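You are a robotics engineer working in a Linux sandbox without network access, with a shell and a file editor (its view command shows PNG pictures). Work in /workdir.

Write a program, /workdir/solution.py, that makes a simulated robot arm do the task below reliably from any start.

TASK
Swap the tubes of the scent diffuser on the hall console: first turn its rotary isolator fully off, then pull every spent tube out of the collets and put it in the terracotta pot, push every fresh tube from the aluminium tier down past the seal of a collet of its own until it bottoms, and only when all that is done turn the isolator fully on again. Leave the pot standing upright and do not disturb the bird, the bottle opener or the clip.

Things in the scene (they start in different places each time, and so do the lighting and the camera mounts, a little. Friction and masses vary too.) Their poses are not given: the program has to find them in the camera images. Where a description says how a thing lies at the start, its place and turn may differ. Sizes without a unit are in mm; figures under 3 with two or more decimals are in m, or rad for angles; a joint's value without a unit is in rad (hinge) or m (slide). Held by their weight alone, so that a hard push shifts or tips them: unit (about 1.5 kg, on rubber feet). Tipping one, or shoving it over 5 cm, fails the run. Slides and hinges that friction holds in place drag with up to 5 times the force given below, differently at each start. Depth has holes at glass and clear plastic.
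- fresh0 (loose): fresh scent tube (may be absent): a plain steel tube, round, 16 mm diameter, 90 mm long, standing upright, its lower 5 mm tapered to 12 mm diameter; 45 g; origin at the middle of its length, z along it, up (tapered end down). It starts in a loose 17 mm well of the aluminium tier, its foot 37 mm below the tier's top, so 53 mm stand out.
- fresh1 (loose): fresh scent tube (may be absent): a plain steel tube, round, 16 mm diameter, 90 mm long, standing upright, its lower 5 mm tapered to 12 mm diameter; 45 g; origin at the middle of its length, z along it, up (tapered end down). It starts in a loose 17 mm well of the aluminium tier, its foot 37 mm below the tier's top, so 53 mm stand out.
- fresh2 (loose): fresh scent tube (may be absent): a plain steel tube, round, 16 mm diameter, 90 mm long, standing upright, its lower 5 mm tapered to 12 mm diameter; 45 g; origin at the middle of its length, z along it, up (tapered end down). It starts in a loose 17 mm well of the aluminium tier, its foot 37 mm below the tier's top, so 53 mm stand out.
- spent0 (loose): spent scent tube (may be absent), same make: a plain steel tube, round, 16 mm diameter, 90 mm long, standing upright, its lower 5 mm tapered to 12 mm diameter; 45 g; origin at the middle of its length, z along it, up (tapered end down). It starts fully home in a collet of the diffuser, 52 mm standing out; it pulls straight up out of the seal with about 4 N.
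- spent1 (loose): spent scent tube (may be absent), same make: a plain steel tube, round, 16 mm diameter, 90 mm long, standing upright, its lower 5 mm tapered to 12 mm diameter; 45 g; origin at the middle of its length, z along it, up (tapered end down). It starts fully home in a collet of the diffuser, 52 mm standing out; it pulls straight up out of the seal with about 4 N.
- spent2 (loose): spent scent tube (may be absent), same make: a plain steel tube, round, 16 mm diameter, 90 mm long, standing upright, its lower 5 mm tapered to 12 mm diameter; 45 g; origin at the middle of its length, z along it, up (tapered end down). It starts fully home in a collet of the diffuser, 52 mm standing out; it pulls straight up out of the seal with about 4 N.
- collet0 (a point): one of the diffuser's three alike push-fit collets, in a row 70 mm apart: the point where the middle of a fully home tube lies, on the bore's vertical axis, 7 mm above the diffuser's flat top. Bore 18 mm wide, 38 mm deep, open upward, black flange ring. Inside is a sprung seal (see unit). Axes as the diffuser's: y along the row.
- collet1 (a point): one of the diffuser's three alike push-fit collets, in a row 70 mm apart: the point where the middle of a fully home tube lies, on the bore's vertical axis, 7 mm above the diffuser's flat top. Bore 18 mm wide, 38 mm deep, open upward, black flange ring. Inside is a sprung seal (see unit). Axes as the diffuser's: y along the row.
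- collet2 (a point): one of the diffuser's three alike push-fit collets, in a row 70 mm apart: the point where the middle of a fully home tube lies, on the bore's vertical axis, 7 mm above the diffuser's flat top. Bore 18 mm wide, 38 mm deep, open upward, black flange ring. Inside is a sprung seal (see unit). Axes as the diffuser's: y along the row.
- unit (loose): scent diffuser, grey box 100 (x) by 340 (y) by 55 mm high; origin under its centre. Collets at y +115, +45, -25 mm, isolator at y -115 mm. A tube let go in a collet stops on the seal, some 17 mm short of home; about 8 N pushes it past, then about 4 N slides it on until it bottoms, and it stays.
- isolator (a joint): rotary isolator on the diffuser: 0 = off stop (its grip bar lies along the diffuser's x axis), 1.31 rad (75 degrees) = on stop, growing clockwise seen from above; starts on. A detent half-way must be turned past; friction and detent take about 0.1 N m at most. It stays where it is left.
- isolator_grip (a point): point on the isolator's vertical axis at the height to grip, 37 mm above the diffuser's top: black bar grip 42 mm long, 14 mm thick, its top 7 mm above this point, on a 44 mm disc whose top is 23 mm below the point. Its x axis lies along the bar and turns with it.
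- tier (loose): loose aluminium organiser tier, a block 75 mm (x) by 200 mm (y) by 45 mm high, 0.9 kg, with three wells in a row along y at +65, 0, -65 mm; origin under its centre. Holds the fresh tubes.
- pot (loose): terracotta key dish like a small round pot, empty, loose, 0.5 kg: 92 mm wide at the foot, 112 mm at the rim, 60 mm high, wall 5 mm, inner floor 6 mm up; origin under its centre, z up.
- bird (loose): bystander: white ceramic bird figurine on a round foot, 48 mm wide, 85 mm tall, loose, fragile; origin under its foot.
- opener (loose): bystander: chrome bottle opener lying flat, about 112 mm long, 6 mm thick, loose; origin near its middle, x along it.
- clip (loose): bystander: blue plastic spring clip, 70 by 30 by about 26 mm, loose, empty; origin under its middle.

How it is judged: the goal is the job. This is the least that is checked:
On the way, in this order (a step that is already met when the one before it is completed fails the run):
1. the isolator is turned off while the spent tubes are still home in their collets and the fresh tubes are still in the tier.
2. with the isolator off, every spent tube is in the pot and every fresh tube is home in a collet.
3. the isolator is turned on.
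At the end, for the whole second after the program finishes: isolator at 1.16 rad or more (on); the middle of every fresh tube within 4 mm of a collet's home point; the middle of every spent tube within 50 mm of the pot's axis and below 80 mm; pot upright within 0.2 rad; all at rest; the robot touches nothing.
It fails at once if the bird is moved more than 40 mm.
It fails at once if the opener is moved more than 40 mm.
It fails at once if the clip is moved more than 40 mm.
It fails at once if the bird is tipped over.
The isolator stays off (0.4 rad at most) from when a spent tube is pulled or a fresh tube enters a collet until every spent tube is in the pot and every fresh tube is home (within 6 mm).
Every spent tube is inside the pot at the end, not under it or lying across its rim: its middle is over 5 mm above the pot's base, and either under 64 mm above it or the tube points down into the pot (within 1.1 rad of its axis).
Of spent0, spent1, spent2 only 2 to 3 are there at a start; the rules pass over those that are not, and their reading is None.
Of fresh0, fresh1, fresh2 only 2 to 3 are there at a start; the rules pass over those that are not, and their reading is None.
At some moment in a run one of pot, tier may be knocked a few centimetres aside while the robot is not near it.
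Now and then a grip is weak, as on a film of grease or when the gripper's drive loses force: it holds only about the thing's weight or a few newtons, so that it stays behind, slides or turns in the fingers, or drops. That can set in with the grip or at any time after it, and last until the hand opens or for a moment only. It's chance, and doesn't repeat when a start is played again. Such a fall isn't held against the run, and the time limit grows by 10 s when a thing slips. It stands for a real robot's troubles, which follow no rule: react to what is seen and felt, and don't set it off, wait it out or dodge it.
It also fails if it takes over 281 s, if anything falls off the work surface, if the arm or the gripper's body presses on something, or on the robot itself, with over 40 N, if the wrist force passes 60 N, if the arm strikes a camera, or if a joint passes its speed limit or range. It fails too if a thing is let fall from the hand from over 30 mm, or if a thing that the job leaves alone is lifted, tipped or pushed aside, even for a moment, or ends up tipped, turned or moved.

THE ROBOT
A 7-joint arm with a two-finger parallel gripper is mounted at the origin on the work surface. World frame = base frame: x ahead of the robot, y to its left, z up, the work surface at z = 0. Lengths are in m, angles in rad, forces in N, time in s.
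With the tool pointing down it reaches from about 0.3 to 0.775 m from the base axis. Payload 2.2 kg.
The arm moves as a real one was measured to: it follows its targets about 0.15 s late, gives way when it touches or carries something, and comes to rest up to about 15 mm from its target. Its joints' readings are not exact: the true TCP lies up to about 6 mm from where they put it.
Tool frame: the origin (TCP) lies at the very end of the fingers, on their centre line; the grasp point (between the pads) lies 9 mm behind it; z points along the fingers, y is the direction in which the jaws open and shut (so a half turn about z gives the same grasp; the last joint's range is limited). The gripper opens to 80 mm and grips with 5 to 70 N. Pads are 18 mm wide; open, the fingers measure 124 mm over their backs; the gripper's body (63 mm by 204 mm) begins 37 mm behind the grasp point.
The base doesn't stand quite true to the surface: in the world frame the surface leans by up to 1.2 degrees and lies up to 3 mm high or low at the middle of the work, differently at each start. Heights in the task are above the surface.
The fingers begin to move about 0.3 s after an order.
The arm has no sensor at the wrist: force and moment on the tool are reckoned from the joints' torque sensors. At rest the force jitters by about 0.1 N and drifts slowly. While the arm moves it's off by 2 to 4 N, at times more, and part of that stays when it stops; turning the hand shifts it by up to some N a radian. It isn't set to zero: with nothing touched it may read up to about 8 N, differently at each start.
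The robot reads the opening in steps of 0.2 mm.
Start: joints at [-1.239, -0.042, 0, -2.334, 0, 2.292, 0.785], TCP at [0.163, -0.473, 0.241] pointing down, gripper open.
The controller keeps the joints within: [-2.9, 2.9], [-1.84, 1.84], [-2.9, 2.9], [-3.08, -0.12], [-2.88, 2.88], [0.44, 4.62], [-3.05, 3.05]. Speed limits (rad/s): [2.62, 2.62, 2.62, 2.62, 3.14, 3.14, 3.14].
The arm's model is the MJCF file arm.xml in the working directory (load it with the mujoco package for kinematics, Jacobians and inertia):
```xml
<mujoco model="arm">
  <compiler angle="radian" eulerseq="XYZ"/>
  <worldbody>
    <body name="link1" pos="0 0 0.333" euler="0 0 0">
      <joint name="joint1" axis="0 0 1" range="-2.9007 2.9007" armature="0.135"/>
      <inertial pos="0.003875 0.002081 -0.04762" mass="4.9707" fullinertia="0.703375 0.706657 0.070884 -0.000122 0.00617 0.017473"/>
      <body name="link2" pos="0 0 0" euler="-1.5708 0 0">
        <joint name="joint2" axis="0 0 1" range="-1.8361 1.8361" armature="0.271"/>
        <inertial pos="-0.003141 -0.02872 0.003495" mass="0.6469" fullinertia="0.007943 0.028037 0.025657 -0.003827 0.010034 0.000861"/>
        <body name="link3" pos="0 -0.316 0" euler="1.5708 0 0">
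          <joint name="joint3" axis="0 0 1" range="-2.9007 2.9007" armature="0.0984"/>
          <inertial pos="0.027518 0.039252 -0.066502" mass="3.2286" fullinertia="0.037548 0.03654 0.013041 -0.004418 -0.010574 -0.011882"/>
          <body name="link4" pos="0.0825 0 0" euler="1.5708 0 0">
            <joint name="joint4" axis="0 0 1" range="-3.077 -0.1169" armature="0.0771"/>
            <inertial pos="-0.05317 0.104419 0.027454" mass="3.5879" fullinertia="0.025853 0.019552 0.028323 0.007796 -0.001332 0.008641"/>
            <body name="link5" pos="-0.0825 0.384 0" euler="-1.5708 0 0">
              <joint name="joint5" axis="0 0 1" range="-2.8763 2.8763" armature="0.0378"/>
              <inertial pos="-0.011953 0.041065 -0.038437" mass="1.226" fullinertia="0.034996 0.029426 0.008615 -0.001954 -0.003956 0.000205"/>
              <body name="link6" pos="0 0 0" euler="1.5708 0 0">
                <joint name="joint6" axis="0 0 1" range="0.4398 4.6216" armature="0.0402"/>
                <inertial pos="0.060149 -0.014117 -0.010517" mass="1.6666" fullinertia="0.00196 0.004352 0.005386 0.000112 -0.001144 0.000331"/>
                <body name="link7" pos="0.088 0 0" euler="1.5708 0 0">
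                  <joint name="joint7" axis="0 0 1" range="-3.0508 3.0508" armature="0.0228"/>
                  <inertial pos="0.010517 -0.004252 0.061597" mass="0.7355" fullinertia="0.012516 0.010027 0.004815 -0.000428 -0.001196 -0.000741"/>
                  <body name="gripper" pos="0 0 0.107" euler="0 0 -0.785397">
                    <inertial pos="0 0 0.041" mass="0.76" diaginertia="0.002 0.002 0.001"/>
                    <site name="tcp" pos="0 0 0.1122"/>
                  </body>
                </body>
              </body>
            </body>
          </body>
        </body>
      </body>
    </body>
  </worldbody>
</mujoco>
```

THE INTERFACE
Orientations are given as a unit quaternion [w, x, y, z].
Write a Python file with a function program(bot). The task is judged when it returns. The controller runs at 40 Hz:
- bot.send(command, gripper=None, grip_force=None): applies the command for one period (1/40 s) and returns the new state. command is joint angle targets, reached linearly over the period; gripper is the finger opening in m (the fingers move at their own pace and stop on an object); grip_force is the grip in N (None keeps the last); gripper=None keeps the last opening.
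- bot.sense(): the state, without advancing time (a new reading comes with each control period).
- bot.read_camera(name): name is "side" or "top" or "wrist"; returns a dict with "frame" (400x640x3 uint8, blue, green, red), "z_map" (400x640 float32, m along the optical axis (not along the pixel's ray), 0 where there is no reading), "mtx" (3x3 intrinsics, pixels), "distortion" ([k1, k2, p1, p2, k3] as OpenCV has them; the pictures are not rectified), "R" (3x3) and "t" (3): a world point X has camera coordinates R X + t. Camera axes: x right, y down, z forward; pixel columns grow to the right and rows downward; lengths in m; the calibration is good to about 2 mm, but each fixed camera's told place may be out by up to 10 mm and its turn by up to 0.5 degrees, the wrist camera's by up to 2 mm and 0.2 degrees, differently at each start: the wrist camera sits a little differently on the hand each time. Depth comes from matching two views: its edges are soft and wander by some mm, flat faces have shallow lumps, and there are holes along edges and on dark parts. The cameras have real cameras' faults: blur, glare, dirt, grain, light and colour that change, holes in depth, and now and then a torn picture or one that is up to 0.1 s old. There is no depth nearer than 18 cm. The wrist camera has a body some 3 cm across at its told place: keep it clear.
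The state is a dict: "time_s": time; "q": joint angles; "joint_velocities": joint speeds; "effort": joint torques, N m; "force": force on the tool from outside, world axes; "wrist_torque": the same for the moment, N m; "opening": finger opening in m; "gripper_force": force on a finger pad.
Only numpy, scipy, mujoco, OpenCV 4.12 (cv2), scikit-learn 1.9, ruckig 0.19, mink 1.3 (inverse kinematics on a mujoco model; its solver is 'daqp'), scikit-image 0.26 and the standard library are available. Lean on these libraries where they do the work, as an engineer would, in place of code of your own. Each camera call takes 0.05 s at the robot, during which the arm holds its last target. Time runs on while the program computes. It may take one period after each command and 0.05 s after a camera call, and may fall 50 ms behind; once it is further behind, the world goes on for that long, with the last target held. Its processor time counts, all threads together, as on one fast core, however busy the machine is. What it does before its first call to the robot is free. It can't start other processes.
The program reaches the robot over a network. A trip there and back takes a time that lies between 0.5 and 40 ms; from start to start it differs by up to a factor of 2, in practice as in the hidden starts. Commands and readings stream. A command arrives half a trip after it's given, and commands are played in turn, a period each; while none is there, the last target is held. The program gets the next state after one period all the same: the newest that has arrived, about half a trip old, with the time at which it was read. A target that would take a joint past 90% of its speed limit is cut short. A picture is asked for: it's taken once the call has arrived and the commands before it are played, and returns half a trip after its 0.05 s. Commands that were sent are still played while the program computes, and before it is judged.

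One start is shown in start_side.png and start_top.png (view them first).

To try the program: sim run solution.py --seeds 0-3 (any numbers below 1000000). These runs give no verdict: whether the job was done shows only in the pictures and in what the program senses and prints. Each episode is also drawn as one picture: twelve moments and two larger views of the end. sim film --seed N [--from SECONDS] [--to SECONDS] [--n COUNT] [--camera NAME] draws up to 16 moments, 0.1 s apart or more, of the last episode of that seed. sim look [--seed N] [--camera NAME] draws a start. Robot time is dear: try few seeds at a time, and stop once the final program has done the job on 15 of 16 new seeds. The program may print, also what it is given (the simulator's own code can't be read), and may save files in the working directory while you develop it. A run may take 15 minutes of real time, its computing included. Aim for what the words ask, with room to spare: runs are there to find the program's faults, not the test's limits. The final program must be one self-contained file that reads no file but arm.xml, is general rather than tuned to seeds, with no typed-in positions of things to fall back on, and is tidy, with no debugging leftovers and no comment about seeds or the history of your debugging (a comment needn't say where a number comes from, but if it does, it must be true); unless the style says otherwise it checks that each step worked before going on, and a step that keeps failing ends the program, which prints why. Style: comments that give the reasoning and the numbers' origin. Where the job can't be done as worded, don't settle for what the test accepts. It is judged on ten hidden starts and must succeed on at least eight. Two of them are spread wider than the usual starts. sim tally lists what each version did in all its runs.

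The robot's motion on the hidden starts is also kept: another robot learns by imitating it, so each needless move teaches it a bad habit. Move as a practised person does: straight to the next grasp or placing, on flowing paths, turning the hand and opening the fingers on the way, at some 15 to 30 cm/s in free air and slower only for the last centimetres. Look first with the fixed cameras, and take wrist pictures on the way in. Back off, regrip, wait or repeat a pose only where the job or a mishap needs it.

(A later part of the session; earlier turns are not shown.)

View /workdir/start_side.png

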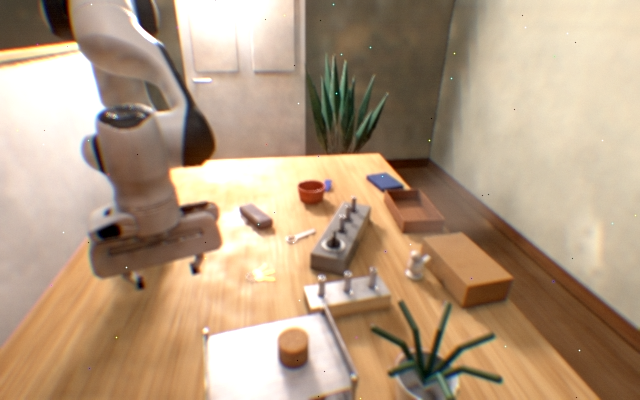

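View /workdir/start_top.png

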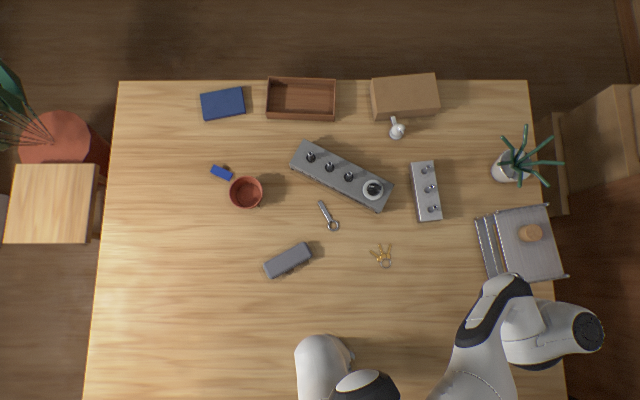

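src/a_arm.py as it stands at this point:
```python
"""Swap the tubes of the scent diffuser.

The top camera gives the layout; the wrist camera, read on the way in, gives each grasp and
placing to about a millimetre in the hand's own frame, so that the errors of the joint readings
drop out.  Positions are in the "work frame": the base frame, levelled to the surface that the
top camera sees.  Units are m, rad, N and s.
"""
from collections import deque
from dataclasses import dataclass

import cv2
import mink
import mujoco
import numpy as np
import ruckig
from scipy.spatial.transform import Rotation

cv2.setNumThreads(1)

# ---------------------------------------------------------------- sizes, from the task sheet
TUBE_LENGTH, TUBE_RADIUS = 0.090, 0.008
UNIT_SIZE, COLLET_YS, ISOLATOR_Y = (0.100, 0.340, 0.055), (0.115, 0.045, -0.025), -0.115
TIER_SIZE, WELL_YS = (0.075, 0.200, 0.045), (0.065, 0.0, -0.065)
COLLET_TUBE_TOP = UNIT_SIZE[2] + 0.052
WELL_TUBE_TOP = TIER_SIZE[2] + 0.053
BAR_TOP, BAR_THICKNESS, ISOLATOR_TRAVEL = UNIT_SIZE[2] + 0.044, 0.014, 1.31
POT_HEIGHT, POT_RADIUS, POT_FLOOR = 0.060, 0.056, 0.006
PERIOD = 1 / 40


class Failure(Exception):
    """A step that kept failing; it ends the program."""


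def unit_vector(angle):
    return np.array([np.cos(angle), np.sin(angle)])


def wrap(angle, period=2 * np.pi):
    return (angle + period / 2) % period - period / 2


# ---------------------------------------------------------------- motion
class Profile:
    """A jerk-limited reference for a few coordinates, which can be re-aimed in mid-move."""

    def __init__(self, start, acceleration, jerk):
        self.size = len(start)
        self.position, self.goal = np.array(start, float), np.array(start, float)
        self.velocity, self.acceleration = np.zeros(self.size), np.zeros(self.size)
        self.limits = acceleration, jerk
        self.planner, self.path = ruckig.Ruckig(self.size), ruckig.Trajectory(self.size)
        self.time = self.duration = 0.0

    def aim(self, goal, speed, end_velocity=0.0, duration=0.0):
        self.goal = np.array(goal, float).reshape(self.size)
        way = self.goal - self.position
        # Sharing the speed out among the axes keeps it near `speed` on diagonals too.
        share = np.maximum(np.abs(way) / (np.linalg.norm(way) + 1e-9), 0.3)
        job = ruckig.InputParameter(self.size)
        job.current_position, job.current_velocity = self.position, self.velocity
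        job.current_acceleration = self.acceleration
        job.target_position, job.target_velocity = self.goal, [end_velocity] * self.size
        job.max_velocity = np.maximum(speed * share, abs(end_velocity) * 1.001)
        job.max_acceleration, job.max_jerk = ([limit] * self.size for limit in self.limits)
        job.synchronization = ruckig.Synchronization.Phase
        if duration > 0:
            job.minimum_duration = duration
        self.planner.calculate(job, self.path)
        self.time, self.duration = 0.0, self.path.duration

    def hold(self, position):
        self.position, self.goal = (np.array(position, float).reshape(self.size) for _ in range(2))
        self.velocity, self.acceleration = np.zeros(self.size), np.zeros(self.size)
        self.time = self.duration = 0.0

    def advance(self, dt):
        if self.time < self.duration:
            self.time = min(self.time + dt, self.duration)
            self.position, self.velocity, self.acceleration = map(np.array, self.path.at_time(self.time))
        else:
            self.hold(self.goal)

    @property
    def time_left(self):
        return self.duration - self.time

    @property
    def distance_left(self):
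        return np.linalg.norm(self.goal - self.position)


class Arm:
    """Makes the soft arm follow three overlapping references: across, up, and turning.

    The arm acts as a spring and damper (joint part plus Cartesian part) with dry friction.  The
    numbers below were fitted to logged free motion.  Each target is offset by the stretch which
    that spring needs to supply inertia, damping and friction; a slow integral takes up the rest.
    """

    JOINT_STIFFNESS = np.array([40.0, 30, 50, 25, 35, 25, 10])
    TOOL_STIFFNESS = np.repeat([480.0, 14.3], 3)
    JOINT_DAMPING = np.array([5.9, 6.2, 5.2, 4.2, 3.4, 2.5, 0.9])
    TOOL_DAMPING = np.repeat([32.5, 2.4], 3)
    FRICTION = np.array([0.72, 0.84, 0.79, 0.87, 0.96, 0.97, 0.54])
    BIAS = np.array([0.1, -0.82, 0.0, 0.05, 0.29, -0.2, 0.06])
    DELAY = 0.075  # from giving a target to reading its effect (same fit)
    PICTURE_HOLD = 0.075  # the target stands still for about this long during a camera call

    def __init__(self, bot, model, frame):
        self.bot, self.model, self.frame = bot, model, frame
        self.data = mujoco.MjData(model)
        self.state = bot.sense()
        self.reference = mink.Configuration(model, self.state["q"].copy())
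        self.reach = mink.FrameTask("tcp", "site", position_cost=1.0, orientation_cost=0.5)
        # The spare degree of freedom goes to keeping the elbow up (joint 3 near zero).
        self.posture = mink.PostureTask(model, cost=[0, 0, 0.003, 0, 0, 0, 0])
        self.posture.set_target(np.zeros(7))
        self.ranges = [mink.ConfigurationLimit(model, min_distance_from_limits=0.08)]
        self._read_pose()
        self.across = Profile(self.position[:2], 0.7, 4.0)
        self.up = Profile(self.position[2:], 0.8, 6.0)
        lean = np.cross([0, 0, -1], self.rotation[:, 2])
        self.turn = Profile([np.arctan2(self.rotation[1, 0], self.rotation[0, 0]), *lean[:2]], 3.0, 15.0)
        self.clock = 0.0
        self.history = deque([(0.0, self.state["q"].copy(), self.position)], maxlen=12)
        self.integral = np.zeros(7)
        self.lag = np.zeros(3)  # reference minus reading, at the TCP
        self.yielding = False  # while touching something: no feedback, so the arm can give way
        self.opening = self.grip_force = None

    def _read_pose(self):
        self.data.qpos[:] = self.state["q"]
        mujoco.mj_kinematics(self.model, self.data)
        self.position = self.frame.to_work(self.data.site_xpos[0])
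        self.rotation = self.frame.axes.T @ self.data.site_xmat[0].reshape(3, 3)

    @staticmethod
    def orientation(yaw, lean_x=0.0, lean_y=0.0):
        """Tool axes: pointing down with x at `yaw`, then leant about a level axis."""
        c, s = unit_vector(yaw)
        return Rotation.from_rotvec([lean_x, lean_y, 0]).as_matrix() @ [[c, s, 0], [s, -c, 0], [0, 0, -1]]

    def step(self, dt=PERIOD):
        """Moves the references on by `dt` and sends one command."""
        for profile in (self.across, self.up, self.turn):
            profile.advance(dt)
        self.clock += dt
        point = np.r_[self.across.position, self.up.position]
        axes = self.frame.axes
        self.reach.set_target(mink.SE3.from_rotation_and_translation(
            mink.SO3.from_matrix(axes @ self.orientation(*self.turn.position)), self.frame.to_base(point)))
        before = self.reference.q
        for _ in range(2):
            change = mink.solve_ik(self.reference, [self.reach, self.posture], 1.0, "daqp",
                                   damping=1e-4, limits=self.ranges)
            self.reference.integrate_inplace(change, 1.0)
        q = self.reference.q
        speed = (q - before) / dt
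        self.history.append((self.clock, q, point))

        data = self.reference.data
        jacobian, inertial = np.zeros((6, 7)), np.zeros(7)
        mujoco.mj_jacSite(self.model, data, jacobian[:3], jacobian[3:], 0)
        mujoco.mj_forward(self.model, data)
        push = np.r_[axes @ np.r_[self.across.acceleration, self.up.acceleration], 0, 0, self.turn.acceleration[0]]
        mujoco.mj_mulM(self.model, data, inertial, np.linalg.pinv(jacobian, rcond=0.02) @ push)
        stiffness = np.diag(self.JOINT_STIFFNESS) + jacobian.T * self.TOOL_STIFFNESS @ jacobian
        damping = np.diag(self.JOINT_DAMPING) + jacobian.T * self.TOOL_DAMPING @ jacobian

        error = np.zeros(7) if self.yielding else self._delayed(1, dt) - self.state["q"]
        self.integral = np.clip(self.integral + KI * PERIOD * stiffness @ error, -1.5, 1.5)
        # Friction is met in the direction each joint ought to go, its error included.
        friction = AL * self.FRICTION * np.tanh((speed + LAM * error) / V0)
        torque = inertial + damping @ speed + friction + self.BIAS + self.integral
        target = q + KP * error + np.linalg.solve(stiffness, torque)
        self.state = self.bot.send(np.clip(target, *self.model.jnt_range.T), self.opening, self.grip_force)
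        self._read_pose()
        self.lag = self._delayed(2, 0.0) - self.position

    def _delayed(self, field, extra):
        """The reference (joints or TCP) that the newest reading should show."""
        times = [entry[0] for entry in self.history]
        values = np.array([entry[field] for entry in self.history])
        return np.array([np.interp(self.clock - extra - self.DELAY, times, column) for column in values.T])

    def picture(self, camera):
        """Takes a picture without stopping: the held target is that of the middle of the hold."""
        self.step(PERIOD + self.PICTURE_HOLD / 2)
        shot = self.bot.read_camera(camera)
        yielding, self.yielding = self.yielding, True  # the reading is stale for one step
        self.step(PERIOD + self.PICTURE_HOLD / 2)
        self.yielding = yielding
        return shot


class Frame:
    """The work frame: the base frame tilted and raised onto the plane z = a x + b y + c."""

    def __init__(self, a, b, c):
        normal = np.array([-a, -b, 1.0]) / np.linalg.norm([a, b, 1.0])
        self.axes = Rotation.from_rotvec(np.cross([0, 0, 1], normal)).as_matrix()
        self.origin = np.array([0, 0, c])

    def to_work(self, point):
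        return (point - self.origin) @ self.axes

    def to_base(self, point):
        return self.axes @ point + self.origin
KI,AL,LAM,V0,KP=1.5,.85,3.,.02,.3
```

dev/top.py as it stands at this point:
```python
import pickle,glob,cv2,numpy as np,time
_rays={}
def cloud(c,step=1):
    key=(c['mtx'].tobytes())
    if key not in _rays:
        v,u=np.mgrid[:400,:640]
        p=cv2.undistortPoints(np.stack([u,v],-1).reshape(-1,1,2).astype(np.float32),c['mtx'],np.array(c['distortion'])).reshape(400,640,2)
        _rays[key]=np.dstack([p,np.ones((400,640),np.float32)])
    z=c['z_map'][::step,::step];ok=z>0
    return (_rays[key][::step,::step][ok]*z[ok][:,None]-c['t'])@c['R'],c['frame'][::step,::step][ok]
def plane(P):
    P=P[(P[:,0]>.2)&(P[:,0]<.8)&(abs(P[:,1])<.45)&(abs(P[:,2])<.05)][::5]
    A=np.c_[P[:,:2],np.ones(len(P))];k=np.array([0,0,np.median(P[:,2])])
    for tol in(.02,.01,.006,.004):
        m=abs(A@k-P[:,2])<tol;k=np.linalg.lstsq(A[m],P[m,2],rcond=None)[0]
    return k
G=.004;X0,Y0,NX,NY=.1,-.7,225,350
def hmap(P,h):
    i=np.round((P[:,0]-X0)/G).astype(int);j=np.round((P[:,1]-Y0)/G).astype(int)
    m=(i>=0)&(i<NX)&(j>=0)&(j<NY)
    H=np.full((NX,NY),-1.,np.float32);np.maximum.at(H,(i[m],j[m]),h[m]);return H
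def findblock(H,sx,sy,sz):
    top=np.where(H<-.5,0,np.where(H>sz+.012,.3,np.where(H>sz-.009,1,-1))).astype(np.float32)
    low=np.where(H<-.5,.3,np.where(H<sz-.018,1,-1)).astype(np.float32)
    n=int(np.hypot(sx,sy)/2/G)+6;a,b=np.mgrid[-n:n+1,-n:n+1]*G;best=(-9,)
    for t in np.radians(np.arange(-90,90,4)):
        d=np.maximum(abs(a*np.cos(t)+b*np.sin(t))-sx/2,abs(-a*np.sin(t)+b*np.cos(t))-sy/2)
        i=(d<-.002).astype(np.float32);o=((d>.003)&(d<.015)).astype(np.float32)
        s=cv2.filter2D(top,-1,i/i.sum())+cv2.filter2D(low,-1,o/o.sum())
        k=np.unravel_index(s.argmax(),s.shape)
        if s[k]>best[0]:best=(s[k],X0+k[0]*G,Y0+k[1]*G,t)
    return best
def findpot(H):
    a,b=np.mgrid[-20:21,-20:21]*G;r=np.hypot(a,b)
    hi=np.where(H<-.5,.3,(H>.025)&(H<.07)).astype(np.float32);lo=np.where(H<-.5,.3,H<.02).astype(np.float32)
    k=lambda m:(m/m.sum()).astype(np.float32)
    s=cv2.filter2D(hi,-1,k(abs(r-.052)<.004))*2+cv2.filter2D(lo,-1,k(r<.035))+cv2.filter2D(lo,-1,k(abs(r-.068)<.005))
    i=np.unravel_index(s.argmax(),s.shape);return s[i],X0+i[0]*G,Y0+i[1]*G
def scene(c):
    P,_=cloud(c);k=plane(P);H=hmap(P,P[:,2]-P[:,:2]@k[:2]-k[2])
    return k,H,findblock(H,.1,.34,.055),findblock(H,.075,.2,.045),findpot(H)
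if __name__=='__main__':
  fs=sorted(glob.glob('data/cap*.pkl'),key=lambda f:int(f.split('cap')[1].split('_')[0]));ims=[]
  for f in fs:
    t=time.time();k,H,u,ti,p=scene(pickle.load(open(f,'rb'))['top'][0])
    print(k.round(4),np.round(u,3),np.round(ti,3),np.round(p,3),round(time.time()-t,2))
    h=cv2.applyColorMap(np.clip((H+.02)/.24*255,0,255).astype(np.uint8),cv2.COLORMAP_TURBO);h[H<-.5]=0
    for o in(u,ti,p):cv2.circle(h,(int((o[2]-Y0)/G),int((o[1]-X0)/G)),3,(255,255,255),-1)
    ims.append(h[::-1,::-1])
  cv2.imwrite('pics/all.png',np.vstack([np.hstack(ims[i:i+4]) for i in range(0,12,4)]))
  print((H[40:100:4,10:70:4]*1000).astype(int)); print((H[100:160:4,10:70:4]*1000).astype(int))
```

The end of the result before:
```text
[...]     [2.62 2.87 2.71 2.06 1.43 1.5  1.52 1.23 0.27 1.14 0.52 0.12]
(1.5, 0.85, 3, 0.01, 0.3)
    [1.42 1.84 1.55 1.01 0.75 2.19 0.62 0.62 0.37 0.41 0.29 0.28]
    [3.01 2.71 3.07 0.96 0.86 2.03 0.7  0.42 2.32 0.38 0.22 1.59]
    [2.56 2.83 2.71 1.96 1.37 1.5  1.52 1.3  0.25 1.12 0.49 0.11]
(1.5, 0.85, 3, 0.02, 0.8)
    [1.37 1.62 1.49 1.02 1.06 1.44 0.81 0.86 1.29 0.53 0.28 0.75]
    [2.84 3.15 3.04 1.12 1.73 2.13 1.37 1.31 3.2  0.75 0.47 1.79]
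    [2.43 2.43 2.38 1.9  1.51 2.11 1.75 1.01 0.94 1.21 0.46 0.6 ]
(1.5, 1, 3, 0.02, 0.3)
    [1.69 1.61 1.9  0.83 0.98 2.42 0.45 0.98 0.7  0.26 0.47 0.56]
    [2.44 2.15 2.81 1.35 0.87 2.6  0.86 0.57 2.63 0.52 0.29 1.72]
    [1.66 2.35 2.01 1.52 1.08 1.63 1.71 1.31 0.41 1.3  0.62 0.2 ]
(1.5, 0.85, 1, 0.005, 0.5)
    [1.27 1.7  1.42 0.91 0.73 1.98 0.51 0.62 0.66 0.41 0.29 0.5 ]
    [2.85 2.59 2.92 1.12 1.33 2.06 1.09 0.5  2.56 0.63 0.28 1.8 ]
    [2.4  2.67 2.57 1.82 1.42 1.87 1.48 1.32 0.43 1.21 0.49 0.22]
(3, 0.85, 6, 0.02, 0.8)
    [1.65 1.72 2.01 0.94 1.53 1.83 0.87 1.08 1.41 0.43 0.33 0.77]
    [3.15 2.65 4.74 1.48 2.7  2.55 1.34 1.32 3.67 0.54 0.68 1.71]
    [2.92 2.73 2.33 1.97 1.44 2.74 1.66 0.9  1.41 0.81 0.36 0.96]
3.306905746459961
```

```bash
cd /workdir; python - <<'E'
s=open('src/a_arm.py').read()
s=s.replace("KI,AL,LAM,V0,KP=1.5,.85,3.,.02,.3\n","")
s=s.replace("KI * PERIOD","2.0 * PERIOD").replace("AL * self.FRICTION * np.tanh((speed + LAM * error) / V0)","0.9 * self.FRICTION * np.tanh((speed + 5.0 * error) / 0.012)").replace("KP * error","0.3 * error")
s=s.replace("""        # Friction is met in the direction each joint ought to go, its error included.
""","""        # Friction is met in the direction each joint ought to go, its error included; only nine
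        # tenths of it, and with small gains, because the delay would make more of either hunt.
""")
open('src/a_arm.py','w').write(s)
E
cat > src/b_see.py <<'E'


# ---------------------------------------------------------------- seeing
class View:
    """One picture, with its camera placed in the work frame."""

    def __init__(self, shot, frame):
        self.colour, self.depth = shot["frame"], shot["z_map"]
        self.matrix, self.distortion = np.asarray(shot["mtx"]), np.asarray(shot["distortion"])
        self.rotation = shot["R"] @ frame.axes
        self.eye = frame.to_work(-shot["R"].T @ shot["t"])

    def cloud(self, stride):
        rows, columns = np.nonzero(self.depth[::stride, ::stride] > 0)
        pixels = np.c_[columns, rows].astype(np.float32) * stride
        rays = cv2.undistortPoints(pixels[:, None], self.matrix, self.distortion)[:, 0]
        depth = self.depth[rows * stride, columns * stride, None]
        return np.c_[rays * depth, depth] @ self.rotation + self.eye

    def project(self, points):
        """Pixels and depths of points."""
        local = (np.atleast_2d(points) - self.eye) @ self.rotation.T
        pixels = cv2.projectPoints(local, np.zeros(3), np.zeros(3), self.matrix, self.distortion)[0]
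        return pixels[:, 0], local[:, 2]

    def plan(self, centre, height, half, cell):
        """The picture as it falls on the level plane at `height`: a square map about `centre`."""
        count = 2 * round(half / cell) + 1
        corner = np.asarray(centre[:2]) - cell * (count // 2)
        # Map rows run along x and columns along y.
        to_camera = self.rotation @ np.c_[[0, cell, 0], [cell, 0, 0], np.r_[corner, height] - self.eye]
        maps = cv2.initUndistortRectifyMap(self.matrix, self.distortion, np.linalg.inv(to_camera),
                                           np.eye(3), (count, count), cv2.CV_32FC1)
        depth = cv2.remap(self.depth, *maps, cv2.INTER_NEAREST)
        index = np.arange(count, dtype=np.float32)
        plane_depth = to_camera[2, 0] * index + to_camera[2, 1] * index[:, None] + to_camera[2, 2]
        seen = self.eye[2] + (height - self.eye[2]) * depth / plane_depth
        seen[depth == 0] = np.nan
        return Plan(corner, cell, seen, cv2.remap(self.colour, *maps, cv2.INTER_LINEAR))


@dataclass
class Plan:
    corner: np.ndarray
    cell: float
    height: np.ndarray  # of whatever is seen through each cell; NaN without a reading
    colour: np.ndarray

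    def peak(self, score):
        """The best place in a map of scores (the same size or centred in it), and its score."""
        at = np.array(np.unravel_index(score.argmax(), score.shape))
        place = at + (np.array(self.height.shape) - score.shape) / 2
        for axis, line in enumerate((score[:, at[1]], score[at[0]])):
            if 0 < at[axis] < len(line) - 1:
                place[axis] += parabola_peak(*line[at[axis] - 1:at[axis] + 2])
        return self.corner + place * self.cell, float(score.max())


def parabola_peak(before, best, after):
    return 0.5 * (after - before) / max(2 * best - before - after, 1e-9)


def grid(half, cell):
    steps = np.arange(-round(half / cell), round(half / cell) + 1, dtype=np.float32) * np.float32(cell)
    return np.meshgrid(steps, steps, indexing="ij")


def fit_surface(points):
    """(a, b, c) of the plane z = a x + b y + c through the bare surface among `points`."""
    points = points[(points[:, 0] > 0.15) & (points[:, 0] < 0.8) & (abs(points[:, 1]) < 0.55)
                    & (abs(points[:, 2]) < 0.035)]
    if len(points) < 100:
        return None
    design = np.c_[points[:, :2], np.ones(len(points))]
    plane = np.array([0, 0, np.median(points[:, 2])])
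    for tolerance in (0.02, 0.01, 0.005, 0.003):
        near = abs(design @ plane - points[:, 2]) < tolerance
        plane = np.linalg.lstsq(design[near], points[near, 2], rcond=None)[0]
    return plane


@dataclass
class Pose:
    """Where a thing stands: the point on the surface under its middle, and its turn."""
    xy: np.ndarray
    floor: float = 0.0
    yaw: float = 0.0
    score: float = 0.0

    def along(self, y):
        return self.xy + y * unit_vector(self.yaw + np.pi / 2)


def match_block(view, size, guess, reach, yaws, cell):
    """Finds a block's flat top: its outline must be filled at that height, with a drop all round.

    The score is 1 for a block seen whole; parts that are hidden count neither way.
    """
    half = np.hypot(*size[:2]) / 2 + 0.012
    top = guess.floor + size[2]
    plan = view.plan(guess.xy, top, half + reach, cell)
    rise = plan.height - top
    evidence = (abs(rise) < 0.007).astype(np.float32) - (rise < -0.007)
    a, b = grid(half, cell)
    found = []
    for yaw in yaws:
        c, s = unit_vector(yaw).astype(np.float32)
        outside = np.maximum(abs(a * c + b * s) - size[0] / 2, abs(b * c - a * s) - size[1] / 2)
        pattern = (np.clip(-outside / cell, -1, 1) * np.clip((0.014 - outside) / cell, 0, 1)).astype(np.float32)
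        found.append(plan.peak(cv2.matchTemplate(evidence, pattern / abs(pattern).sum(), cv2.TM_CCORR)))
    scores = [score for _, score in found]
    best = int(np.argmax(scores))
    yaw = yaws[best]
    if 0 < best < len(yaws) - 1:
        yaw += parabola_peak(*scores[best - 1:best + 2]) * (yaws[1] - yaws[0])
    return Pose(found[best][0], guess.floor, yaw, scores[best])


def find_block(view, size, guess, reach, turn):
    """A block within `reach` and `turn` of a guess: a coarse search, then a fine one."""
    coarse = match_block(view, size, guess, reach, guess.yaw + np.arange(-turn, turn + 0.01, 0.1), 0.007)
    return match_block(view, size, coarse, 0.012, coarse.yaw + np.linspace(-0.09, 0.09, 7), 0.003)


def find_pot(view, guess, reach, cell):
    """Finds the pot: a terracotta disc with a raised rim, hollow inside and free outside."""
    plan = view.plan(guess.xy, guess.floor + POT_HEIGHT - 0.003, POT_RADIUS + 0.02 + reach, cell)
    height = plan.height - guess.floor
    # Stereo depth rounds the thin rim off, so anything over half its height counts as rim.
    raised = ((height > POT_HEIGHT / 2) & (height < POT_HEIGHT + 0.008)).astype(np.float32)
    raised -= height < POT_HEIGHT / 2
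    blue, green, red = cv2.split(plan.colour.astype(np.float32) + 8)
    redness = np.log(red * blue ** 0.5 / green ** 1.5)  # wood is as warm, but not as short of green
    redness = np.clip((redness - np.median(redness)) / 0.15 - 1, -1, 1) * (height < POT_HEIGHT + 0.008)
    radius = np.hypot(*grid(POT_RADIUS + 0.02, cell))

    def mean(image, inner, outer):
        ring = np.clip(np.minimum(radius - inner, outer - radius) / cell + 0.5, 0, 1).astype(np.float32)
        return cv2.matchTemplate(image.astype(np.float32), ring / ring.sum(), cv2.TM_CCORR)

    around = POT_RADIUS + 0.002, POT_RADIUS + 0.014
    xy, score = plan.peak(mean(raised, POT_RADIUS - 0.006, POT_RADIUS) - mean(raised, *around)
                          - 0.5 * mean(raised, -1, 0.025)
                          + mean(redness, 0.035, POT_RADIUS) - mean(redness, *around))
    return Pose(xy, guess.floor, 0.0, score / 4.5)


def isolator_end(view, unit):
    """Turns the diffuser's pose so that the isolator is at its -y end, by the bulk it adds there."""
    def bulk(y):
        plan = view.plan(unit.along(y), unit.floor + UNIT_SIZE[2] + 0.01, 0.03, 0.003)
        rise = np.clip(plan.height - unit.floor - UNIT_SIZE[2], 0, 0.015)
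        return np.nanmean(rise) if np.isfinite(rise).mean() > 0.2 else 0.005
    if bulk(-ISOLATOR_Y) > bulk(ISOLATOR_Y):
        unit.yaw = wrap(unit.yaw + np.pi)
    return unit


def tube_evidence(view, xy, top):
    """From +1 (depth shows a tube whose top is at `top`) to -1 (it shows free air there)."""
    heights = top - np.linspace(0.004, 0.025, 8)
    pixels, depths = view.project(np.c_[np.tile(xy, (8, 1)), heights])
    votes = []
    for (u, v), depth, height in zip(np.round(pixels).astype(int), depths, heights):
        half = max(2, round(0.006 * view.matrix[0, 0] / depth))
        patch = view.depth[max(v - half, 0):max(v + half + 1, 0), max(u - half, 0):max(u + half + 1, 0)]
        if patch.size and (patch > 0).mean() > 0.5:
            beyond = np.percentile(patch[patch > 0], 25) - depth
            votes.append(1 if abs(beyond + 0.005) < 0.018 else -1 if beyond > 0.02 else 0)
    return sum(votes) / len(heights)
E
cat > dev/t_top.py <<'E'
import pickle,glob,time
exec(open('src/a_arm.py').read()+open('src/b_see.py').read())
np.set_printoptions(precision=3,suppress=True,linewidth=200)
fs=sorted(glob.glob('data/cap*.pkl'),key=lambda f:int(f.split('cap')[1].split('_')[0]))
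for f in fs:
  for c in pickle.load(open(f,'rb'))['top'][:2]:
    t=time.process_time();fr=Frame(*fit_surface(View(c,Frame(0,0,0)).cloud(4)));v=View(c,fr);g=Pose(np.array([.45,0]))
    u=isolator_end(v,find_block(v,UNIT_SIZE,g,.45,1.6));ti=find_block(v,TIER_SIZE,g,.45,1.6);p=find_pot(v,g,.45,.004);t=time.process_time()-t
    print(*[np.r_[o.xy,o.yaw,o.score] for o in(u,ti,p)],np.array([tube_evidence(v,u.along(y),COLLET_TUBE_TOP) for y in COLLET_YS]),np.array([tube_evidence(v,ti.along(y),WELL_TUBE_TOP) for y in WELL_YS]),round(t,2))
E
python dev/t_top.py
```

```text
[ 0.678 -0.137 -0.161  0.788] [ 0.496 -0.265 -0.373  0.768] [0.437 0.16  0.    0.588] [-1.  1.  1.] [ 1. -1.  1.] 0.17
[ 0.678 -0.137 -0.17   0.766] [ 0.496 -0.265 -0.374  0.759] [0.437 0.16  0.    0.585] [-1.  1.  1.] [ 1. -1.  1.] 0.17
[ 0.581 -0.012  0.16   0.758] [ 0.44  -0.147 -0.334  0.74 ] [0.427 0.179 0.    0.684] [-1.  1.  1.] [0.875 0.875 0.875] 0.13
[ 0.581 -0.011  0.16   0.763] [ 0.439 -0.148 -0.356  0.734] [0.427 0.177 0.    0.665] [-1.  1.  1.] [1.    1.    0.875] 0.12
[ 0.604  0.074 -0.342  0.737] [ 0.391 -0.32   1.439  0.801] [0.424 0.307 0.    0.725] [1.    1.    0.875] [-1.  1.  1.] 0.13
[ 0.605  0.075 -0.352  0.74 ] [ 0.392 -0.32   1.436  0.808] [0.423 0.305 0.    0.683] [1.    0.875 1.   ] [-1.  1.  1.] 0.13
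[ 0.681 -0.068 -0.071  0.756] [0.401 0.268 0.63  0.729] [ 0.46  -0.218  0.     0.734] [1. 1. 1.] [1. 1. 1.] 0.13
[ 0.68  -0.067 -0.083  0.742] [0.403 0.268 0.66  0.765] [ 0.461 -0.218  0.     0.763] [1.    1.    0.875] [0.875 1.    1.   ] 0.13
[ 0.579  0.005 -0.159  0.76 ] [ 0.477 -0.292  1.343  0.754] [0.428 0.143 0.    0.714] [1. 1. 1.] [1. 1. 1.] 0.11
[ 0.579  0.006 -0.155  0.751] [ 0.475 -0.292  1.341  0.726] [0.427 0.145 0.    0.691] [1. 1. 1.] [1.    1.    0.875] 0.11
[0.686 0.026 0.177 0.746] [ 0.489 -0.143 -1.243  0.793] [0.357 0.325 0.    0.643] [1. 1. 1.] [1. 1. 1.] 0.12
[0.687 0.027 0.176 0.755] [ 0.486 -0.144 -1.238  0.788] [0.357 0.325 0.    0.613] [1. 1. 1.] [1. 1. 1.] 0.12
[ 0.585 -0.03  -0.126  0.811] [0.474 0.321 0.926 0.77 ] [ 0.486 -0.278  0.     0.71 ] [-1.  1.  1.] [-1.  1.  1.] 0.14
[ 0.587 -0.032 -0.138  0.754] [0.477 0.319 0.889 0.753] [ 0.487 -0.278  0.     0.695] [-1.     0.875  1.   ] [-1.  1.  1.] 0.15
[ 0.629 -0.022 -0.263  0.716] [ 0.501 -0.316 -0.957  0.761] [0.545 0.343 0.    0.77 ] [1. 1. 1.] [1. 1. 1.] 0.17
[ 0.627 -0.027 -0.269  0.744] [ 0.502 -0.316 -0.962  0.76 ] [0.544 0.343 0.    0.752] [1. 1. 1.] [1. 1. 1.] 0.16
[ 0.549 -0.016 -0.347  0.757] [0.535 0.324 0.786 0.756] [ 0.35  -0.306  0.     0.682] [ 1.    -1.     0.875] [1. 1. 1.] 0.13
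[ 0.549 -0.016 -0.347  0.795] [0.536 0.323 0.785 0.76 ] [ 0.351 -0.307  0.     0.686] [ 1. -1.  1.] [1. 1. 1.] 0.13
[0.588 0.049 0.245 0.732] [ 0.494  0.275 -1.13   0.686] [ 0.471 -0.222  0.     0.622] [1. 1. 1.] [ 1. -1.  1.] 0.15
[0.587 0.052 0.234 0.739] [ 0.495  0.275 -1.14   0.686] [ 0.471 -0.223  0.     0.606] [1. 1. 1.] [ 1. -1.  1.] 0.15
[ 0.616 -0.024 -0.082  0.717] [ 0.45  -0.198  0.174  0.75 ] [0.439 0.24  0.    0.707] [1. 1. 1.] [1. 1. 1.] 0.1
[ 0.617 -0.025 -0.084  0.766] [ 0.45  -0.2    0.185  0.777] [0.441 0.24  0.    0.723] [1. 1. 1.] [1.    0.875 1.   ] 0.1
[ 0.538 -0.115 -0.101  0.629] [0.516 0.141 1.505 0.679] [ 0.385 -0.321  0.     0.654] [ 0.875  1.    -1.   ] [-1.     1.     0.875] 0.11
[ 0.538 -0.116 -0.102  0.725] [0.518 0.14  1.505 0.638] [ 0.384 -0.321  0.     0.628] [ 1.     0.875 -1.   ] [-1.  0.  1.] 0.1
```

```bash
cd /workdir; cat > dev/rec.py <<'E'

import pickle as _pk, os as _os, traceback as _tb
_program = program
TAG = ['']
class _Bot:
    def __init__(s, bot): s.b = bot; s.log = []; s.pics = []
    def sense(s): return s.b.sense()
    def send(s, q, g=None, f=None):
        st = s.b.send(q, g, f); a = _ARM[0] if _ARM else None
        s.log.append(dict(st, cmd=q, g=g, tag=TAG[0], pos=a.position, rot=a.rotation, lag=a.lag, ref=np.r_[a.across.position, a.up.position], turn=a.turn.position.copy(), y=a.yielding) if a else dict(st)); return st
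    def read_camera(s, n):
        c = s.b.read_camera(n); s.pics.append(dict(c, name=n, tag=TAG[0], i=len(s.log), st=s.b.sense())); return c
_ARM = []
_init = Arm.__init__
def _i(s, *a, **k): _init(s, *a, **k); _ARM.append(s)
Arm.__init__ = _i
def program(bot):
    b = _Bot(bot); f = bot.sense()['force']
    try: _program(b)
    except Exception: print(_tb.format_exc())
    name = f'data/run_{abs(f[0]*1000):.0f}_{abs(f[1]*1000):.0f}.pkl'; print('saved', name)
    _pk.dump(dict(log=b.log, pics=b.pics, axes=_ARM[0].frame.axes, origin=_ARM[0].frame.origin), open(name, 'wb'))
E
cat > dev/explore.py <<'E'
np.set_printoptions(precision=4,suppress=True,linewidth=200)
def program(bot):
    model=mujoco.MjModel.from_xml_path('arm.xml')
    c=bot.read_camera('top');fr=Frame(*fit_surface(View(c,Frame(0,0,0)).cloud(4)));v=View(c,fr);g=Pose(np.array([.45,0]))
    u=isolator_end(v,find_block(v,UNIT_SIZE,g,.45,1.6));ti=find_block(v,TIER_SIZE,g,.45,1.6);pot=find_pot(v,g,.45,.004)
    sp=[y for y in COLLET_YS[::-1] if tube_evidence(v,u.along(y),COLLET_TUBE_TOP)>0];fs=[y for y in WELL_YS if tube_evidence(v,ti.along(y),WELL_TUBE_TOP)>0]
    a=Arm(bot,model,fr);lean=np.zeros(2)
    def until(f):
        while not f():a.step()
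    def wait(t):
        for _ in range(int(t*40)):a.step()
    def look(tag,o,size=None):
        TAG[0]=tag;w=View(a.picture('wrist'),fr);pl=fit_surface(w.cloud(8));o.floor=pl@np.r_[o.xy,1]
        n=find_block(w,size,o,.03,.2) if size else find_pot(w,o,.03,.002)
        if size is UNIT_SIZE:lean[:]=pl[1],-pl[0]
        print(tag,pl,n.xy,round(n.yaw,3),round(n.score,2),a.across.velocity);return n
    def snap(tag):TAG[0]=tag;a.picture('wrist')
    def goto(xy,yaw,o,size,tag):
        a.yielding=False;a.up.aim(.2,.2);until(lambda:a.up.position[0]>.18)
        a.across.aim(xy(o),.28);a.turn.aim([yaw(o),*lean],1.3);until(lambda:a.across.distance_left<.06)
        look(tag+' far',o,size);until(lambda:a.across.distance_left<.006)
        o=look(tag+' near',o,size);wait(.2);o=look(tag+' still',o,size);a.across.aim(xy(o),.1);a.turn.aim([yaw(o),*lean],1.3);return o
    def down(z,tag,mid):
        a.up.aim(z,.12);until(lambda:a.up.position[0]<mid);snap(tag+' mid');until(lambda:a.up.time_left<=0);wait(.2)
    a.opening=.04;a.grip_force=50
    u=goto(lambda o:o.along(ISOLATOR_Y),lambda o:o.yaw-1.31,u,UNIT_SIZE,'iso')
    down(u.floor+.08,'iso',.14);TAG[0]='iso close';a.yielding=True;a.opening=0;wait(.8)
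    TAG[0]='iso turn';a.turn.aim([u.yaw+.12,*lean],.9);until(lambda:a.turn.time_left<=0);wait(.3);a.opening=.04;a.turn.aim([u.yaw,*lean],.9);wait(.6)
    for k,y in enumerate(sp):
        u=goto(lambda o:o.along(y),lambda o:o.yaw,u,UNIT_SIZE,'spent');down(u.floor+.079,'spent',.14)
        TAG[0]='spent close';a.yielding=True;a.opening=0;wait(.8);TAG[0]='pull';a.up.aim(.2,.1);until(lambda:a.up.position[0]>.13)
        pot=goto(lambda o:o.xy+[(k-1)*.026,0],lambda o:0,pot,None,'pot');a.up.aim(pot.floor+.08,.12);until(lambda:a.up.position[0]<.14);snap('pot mid');until(lambda:a.up.time_left<=0)
        TAG[0]='pot down';a.yielding=True;a.up.aim(pot.floor+.062,.03);until(lambda:a.up.time_left<=0);wait(.2);TAG[0]='pot open';a.opening=.04;wait(.6)
    for y,cy in zip(fs,COLLET_YS):
        ti=goto(lambda o:o.along(y),lambda o:u.yaw,ti,TIER_SIZE,'fresh');down(ti.floor+.07,'fresh',.13)
        TAG[0]='fresh close';a.yielding=True;a.opening=0;wait(.8);TAG[0]='lift';a.up.aim(.2,.1);until(lambda:a.up.position[0]>.12)
        u=goto(lambda o:o.along(cy),lambda o:o.yaw,u,UNIT_SIZE,'collet');down(u.floor+.128,'collet',.16);snap('collet low')
        TAG[0]='push';a.yielding=True;a.up.aim(u.floor+.079-.02,.04);until(lambda:a.up.time_left<=0);wait(.3);print('home',a.position[2]-u.floor)
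        TAG[0]='release';a.up.aim(a.position[2],.1);wait(.3);a.opening=.04;wait(.6)
    u=goto(lambda o:o.along(ISOLATOR_Y),lambda o:o.yaw,u,UNIT_SIZE,'iso2')
    down(u.floor+.08,'iso2',.14);TAG[0]='iso close';a.yielding=True;a.opening=0;wait(.8)
    TAG[0]='iso turn';a.turn.aim([u.yaw-1.31-.12,*lean],.9);until(lambda:a.turn.time_left<=0);wait(.3);a.opening=.04;a.turn.aim([u.yaw-1.31,*lean],.9);wait(.6)
    a.up.aim(.2,.2);wait(1.2);snap('end')
E
cat src/a_arm.py src/b_see.py dev/explore.py dev/rec.py > dev/x.py; time sim run dev/x.py --seeds 1-2
```

```text
seed 1: stopped at 71.32 s: the program stopped with an error, or used up its computing time (71.32 s, 0.07 s of it while the program computed)
  peaks (forces smoothed over 0.04 s; joint_speed as a share of its limit): {'wrist_N': 21.39, 'joint_speed': 0.39}
  printed:
    Traceback (most recent call last):
      File "/workdir/dev/x.py", line 445, in program
        _pk.dump(dict(log=b.log, pics=b.pics, axes=_ARM[0].frame.axes, origin=_ARM[0].frame.origin), open(name, 'wb'))
        ~~~~~~~~^^^^^^^^^^^^^^^^^^^^^^^^^^^^^^^^^^^^^^^^^^^^^^^^^^^^^^^^^^^^^^^^^^^^^^^^^^^^^^^^^^^^^^^^^^^^^^^^^^^^^^
    OSError: [Errno 27] File too large
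    iso far [ 0.0062 -0.0214 -0.0024] [ 0.5889 -0.0289] 0.205 0.45 [0.1595 0.125 ]
    iso near [ 0.0076 -0.0218 -0.0029] [ 0.5901 -0.0289] 0.204 0.51 [0.0086 0.0067]
    iso still [ 0.0077 -0.0219 -0.003 ] [ 0.59   -0.0295] 0.208 0.51 [0. 0.]
    spent far [ 0.0049 -0.023  -0.0011] [ 0.5833 -0.0351] 0.256 0.75 [-0.0388  0.1841]
    spent near [ 0.0058 -0.0222 -0.0009] [ 0.5855 -0.0326] 0.255 0.83 [-0.0027  0.013 ]
    spent still [ 0.0063 -0.0224 -0.0011] [ 0.5861 -0.0331] 0.255 0.84 [0. 0.]
    pot far [ 0.0103 -0.0162 -0.0007] [0.4358 0.1645] 0.0 0.84 [-0.1321  0.1629]
    pot near [ 0.0111 -0.0148 -0.0007] [0.4389 0.1666] 0.0 0.87 [-0.0034  0.0041]
    pot still [ 0.0108 -0.0148 -0.0005] [0.4391 0.1669] 0.0 0.85 [0. 0.]
    spent far [ 0.0083 -0.0198 -0.0006] [ 0.5907 -0.0266] 0.26 0.71 [ 0.1584 -0.1532]
    spent near [ 0.0074 -0.0215 -0.0006] [ 0.5886 -0.0278] 0.256 0.78 [ 0.0034 -0.0033]
    spent still [ 0.0079 -0.0212 -0.001 ] [ 0.5886 -0.0299] 0.255 0.78 [0. 0.]
    pot far [ 0.0101 -0.0173 -0.0008] [0.4364 0.1619] 0.0 0.66 [-0.1394  0.1546]
    pot near [ 0.0111 -0.0157 -0.0009] [0.4378 0.1644] 0.0 0.77 [-0.0062  0.0069]
    pot still [ 0.011  -0.0157 -0.0008] [0.4383 0.1646] 0.0 0.77 [0. 0.]
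    fresh far [ 0.0064 -0.0192 -0.0004] [ 0.4552 -0.1635] -0.313 0.8 [ 0.018  -0.1994]
    fresh near [ 0.0051 -0.0202 -0.0006] [ 0.4519 -0.1667] -0.306 0.84 [ 0.0009 -0.0105]
    fresh still [ 0.005  -0.0201 -0.0006] [ 0.4516 -0.1665] -0.304 0.84 [0. 0.]
    collet far [ 0.0078 -0.0201 -0.0008] [ 0.5889 -0.0254] 0.257 0.75 [0.0863 0.1812]
    collet near [ 0.009  -0.0204 -0.0008] [ 0.5914 -0.0256] 0.252 0.7 [0.0048 0.0102]
    collet still [ 0.0093 -0.0202 -0.0009] [ 0.592  -0.0264] 0.25 0.7 [0. 0.]
    home 0.07839020048507207
    fresh far [ 0.0042 -0.0207 -0.0006] [ 0.4512 -0.1675] -0.313 0.82 [-0.0814 -0.1828]
    fresh near [ 0.0026 -0.0209 -0.0005] [ 0.4222 -0.134 ] -0.308 0.86 [-0.0048 -0.0109]
    fresh still [ 0.0025 -0.0209 -0.0006] [ 0.4168 -0.1286] -0.324 0.87 [0. 0.]
    collet far [ 0.0067 -0.0207 -0.0008] [ 0.5865 -0.0278] 0.26 0.81 [0.1539 0.1368]
    collet near [ 0.0078 -0.0213 -0.001 ] [ 0.5893 -0.0309] 0.254 0.77 [0.0066 0.0059]
    collet still [ 0.0082 -0.0212 -0.0012] [ 0.5896 -0.0305] 0.25 0.76 [0. 0.]
    home 0.07790235236534972
    fresh far [ 0.0031 -0.0206 -0.0005] [ 0.4185 -0.1307] -0.326 0.89 [-0.1466 -0.1635]
    fresh near [ 0.0017 -0.0203 -0.0004] [ 0.4156 -0.1285] -0.321 0.88 [-0.0041 -0.0046]
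    fresh still [ 0.0012 -0.0204 -0.0004] [ 0.4151 -0.1289] -0.32 0.87 [0. 0.]
    collet far [ 0.0053 -0.0214 -0.0009] [ 0.5831 -0.0316] 0.26 0.79 [0.1649 0.1114]
    collet near [ 0.0061 -0.0223 -0.001 ] [ 0.5859 -0.0332] 0.257 0.81 [0.0046 0.0031]
    collet still [ 0.0062 -0.0223 -0.0011] [ 0.5863 -0.0334] 0.256 0.81 [0. 0.]
    home 0.07877429443104039
    iso2 far [ 0.0056 -0.0223 -0.0011] [ 0.5846 -0.0343] 0.257 0.8 [ 0.0492 -0.1883]
    iso2 near [ 0.0041 -0.0239 -0.0011] [ 0.5815 -0.0338] 0.257 0.68 [ 0.0031 -0.0118]
    iso2 still [ 0.0042 -0.0238 -0.0013] [ 0.5814 -0.0348] 0.255 0.67 [0. 0.]
    saved data/run_120_4786.pkl
seed 2: stopped at 86.28 s: the program stopped with an error, or used up its computing time (86.28 s, 0.05 s of it while the program computed)
  peaks (forces smoothed over 0.04 s; joint_speed as a share of its limit): {'wrist_N': 22.91, 'joint_speed': 0.36}
  printed:
    Traceback (most recent call last):
      File "/workdir/dev/x.py", line 445, in program
        _pk.dump(dict(log=b.log, pics=b.pics, axes=_ARM[0].frame.axes, origin=_ARM[0].frame.origin), open(name, 'wb'))
        ~~~~~~~~^^^^^^^^^^^^^^^^^^^^^^^^^^^^^^^^^^^^^^^^^^^^^^^^^^^^^^^^^^^^^^^^^^^^^^^^^^^^^^^^^^^^^^^^^^^^^^^^^^^^^^
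    OSError: [Errno 27] File too large
    iso far [-0.0027 -0.0154 -0.0122] [ 0.569  -0.0022] -0.124 0.41 [0.1546 0.1408]
    iso near [-0.0014 -0.016  -0.0125] [ 0.5702 -0.0016] -0.122 0.51 [0.0069 0.0063]
    iso still [-0.0012 -0.0158 -0.0125] [ 0.5696 -0.0021] -0.111 0.52 [0. 0.]
    spent far [-0.0006 -0.017  -0.0126] [ 0.5688 -0.0043] -0.121 0.77 [0.0208 0.1867]
    spent near [ 0.0007 -0.0169 -0.0125] [ 0.5716 -0.0033] -0.123 0.83 [0.0008 0.0075]
    spent still [ 0.0013 -0.0166 -0.0127] [ 0.572  -0.0035] -0.124 0.84 [0. 0.]
    pot far [ 0.0034 -0.013  -0.0117] [0.419  0.1377] 0.0 0.85 [-0.1537  0.1586]
    pot near [ 0.0044 -0.0112 -0.0116] [0.4212 0.1397] 0.0 0.9 [-0.0033  0.0034]
    pot still [ 0.0044 -0.0114 -0.0115] [0.4215 0.1399] 0.0 0.93 [0. 0.]
    spent far [ 0.0031 -0.0149 -0.0121] [0.5774 0.003 ] -0.125 0.7 [ 0.1775 -0.0963]
    spent near [ 0.0024 -0.0165 -0.0122] [ 0.5758 -0.0017] -0.123 0.82 [ 0.0087 -0.0047]
    spent still [ 0.0023 -0.0164 -0.0122] [ 0.576  -0.0026] -0.123 0.82 [0. 0.]
    pot far [ 0.0041 -0.0132 -0.012 ] [0.4201 0.1357] 0.0 0.68 [-0.1739  0.1064]
    pot near [ 0.0041 -0.0116 -0.0116] [0.421  0.1387] 0.0 0.83 [-0.0074  0.0045]
    pot still [ 0.0044 -0.0118 -0.0116] [0.4212 0.1388] 0.0 0.85 [0. 0.]
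    spent far [ 0.0044 -0.014  -0.0122] [0.5795 0.0031] -0.126 0.64 [ 0.1878 -0.0304]
    spent near [ 0.0041 -0.0155 -0.0124] [0.5795 0.0016] -0.126 0.73 [ 0.0131 -0.0021]
    spent still [ 0.0044 -0.0158 -0.0125] [ 0.5795 -0.0002] -0.128 0.74 [0. 0.]
    pot far [ 0.0043 -0.0138 -0.0121] [0.4233 0.1345] 0.0 0.5 [-0.1894  0.0322]
    pot near [ 0.0045 -0.0123 -0.0118] [0.4211 0.1376] 0.0 0.77 [-0.0067  0.0011]
    pot still [ 0.0046 -0.0123 -0.0118] [0.4211 0.1376] 0.0 0.77 [0. 0.]
    fresh far [-0.0053 -0.0162 -0.0123] [ 0.4689 -0.2985] 1.369 0.68 [-0.0153 -0.1898]
    fresh near [-0.0068 -0.0167 -0.0126] [ 0.4651 -0.299 ] 1.37 0.72 [-0.0006 -0.0069]
    fresh still [-0.0066 -0.0168 -0.0127] [ 0.4647 -0.2987] 1.368 0.72 [0. 0.]
    collet far [ 0.0029 -0.0158 -0.0124] [0.5763 0.0006] -0.125 0.8 [0.0871 0.1803]
    collet near [ 0.0044 -0.0157 -0.0127] [ 0.5791 -0.0005] -0.128 0.73 [0.0047 0.0098]
    collet still [ 0.0043 -0.0157 -0.0126] [ 0.5795 -0.0006] -0.127 0.72 [0. 0.]
    home 0.07653781146254157
    fresh far [-0.0055 -0.0176 -0.0127] [ 0.4697 -0.3027] 1.385 0.88 [-0.0576 -0.1834]
    fresh near [-0.0067 -0.0178 -0.013 ] [ 0.4661 -0.3031] 1.386 0.91 [-0.0035 -0.0111]
    fresh still [-0.0067 -0.0178 -0.0131] [ 0.4659 -0.3031] 1.381 0.92 [0. 0.]
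    collet far [ 0.0008 -0.0167 -0.0124] [ 0.5723 -0.0035] -0.124 0.85 [0.0665 0.1936]
    collet near [ 0.0022 -0.0166 -0.0124] [ 0.5752 -0.0041] -0.125 0.84 [0.0028 0.0082]
    collet still [ 0.0026 -0.0166 -0.0125] [ 0.5759 -0.0035] -0.124 0.82 [0. 0.]
    home 0.06197125067201744
    fresh far [-0.0053 -0.0187 -0.013 ] [ 0.4482 -0.2794] 1.378 0.87 [-0.0274 -0.1891]
    fresh near [-0.007  -0.0191 -0.0132] [ 0.4457 -0.2799] 1.38 0.71 [-0.001  -0.0066]
    fresh still [-0.007  -0.0193 -0.0133] [ 0.4456 -0.2803] 1.389 0.71 [0. 0.]
    collet far [-0.0007 -0.0173 -0.0127] [ 0.5687 -0.0041] -0.119 0.78 [0.0454 0.1892]
    collet near [ 0.0006 -0.0171 -0.0126] [ 0.5717 -0.0035] -0.121 0.83 [0.0016 0.0067]
    collet still [ 0.0004 -0.0171 -0.0123] [ 0.5721 -0.0039] -0.122 0.83 [0. 0.]
    home 0.0800306666759517
    iso2 far [ 0.0002 -0.0169 -0.0126] [ 0.5703 -0.0036] -0.122 0.84 [-0.0228 -0.1865]
    iso2 near [-0.0011 -0.0172 -0.0126] [ 0.5671 -0.0062] -0.12 0.74 [-0.0009 -0.0073]
    iso2 still [-0.0015 -0.0174 -0.0126] [ 0.5671 -0.0046] -0.121 0.73 [0. 0.]
    saved data/run_237_512.pkl
seed 1 drawn, picture: /workdir/pics/film_19_1.png
seed 2 drawn, picture: /workdir/pics/film_19_2.png
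2 run

real	4m18.689s
user	0m0.043s
sys	0m0.016s
```

```bash
cd /workdir; ls -la data/run*; df -h . | tail -1; rm data/run*
```

View /workdir/pics/film_19_2.png

```text
-rw-r--r-- 1 agent agent 67108864 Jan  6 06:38 data/run_120_4786.pkl
-rw-r--r-- 1 agent agent 67108864 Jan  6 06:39 data/run_237_512.pkl
/dev/vda        252G  2.6G   79G   4% /
```

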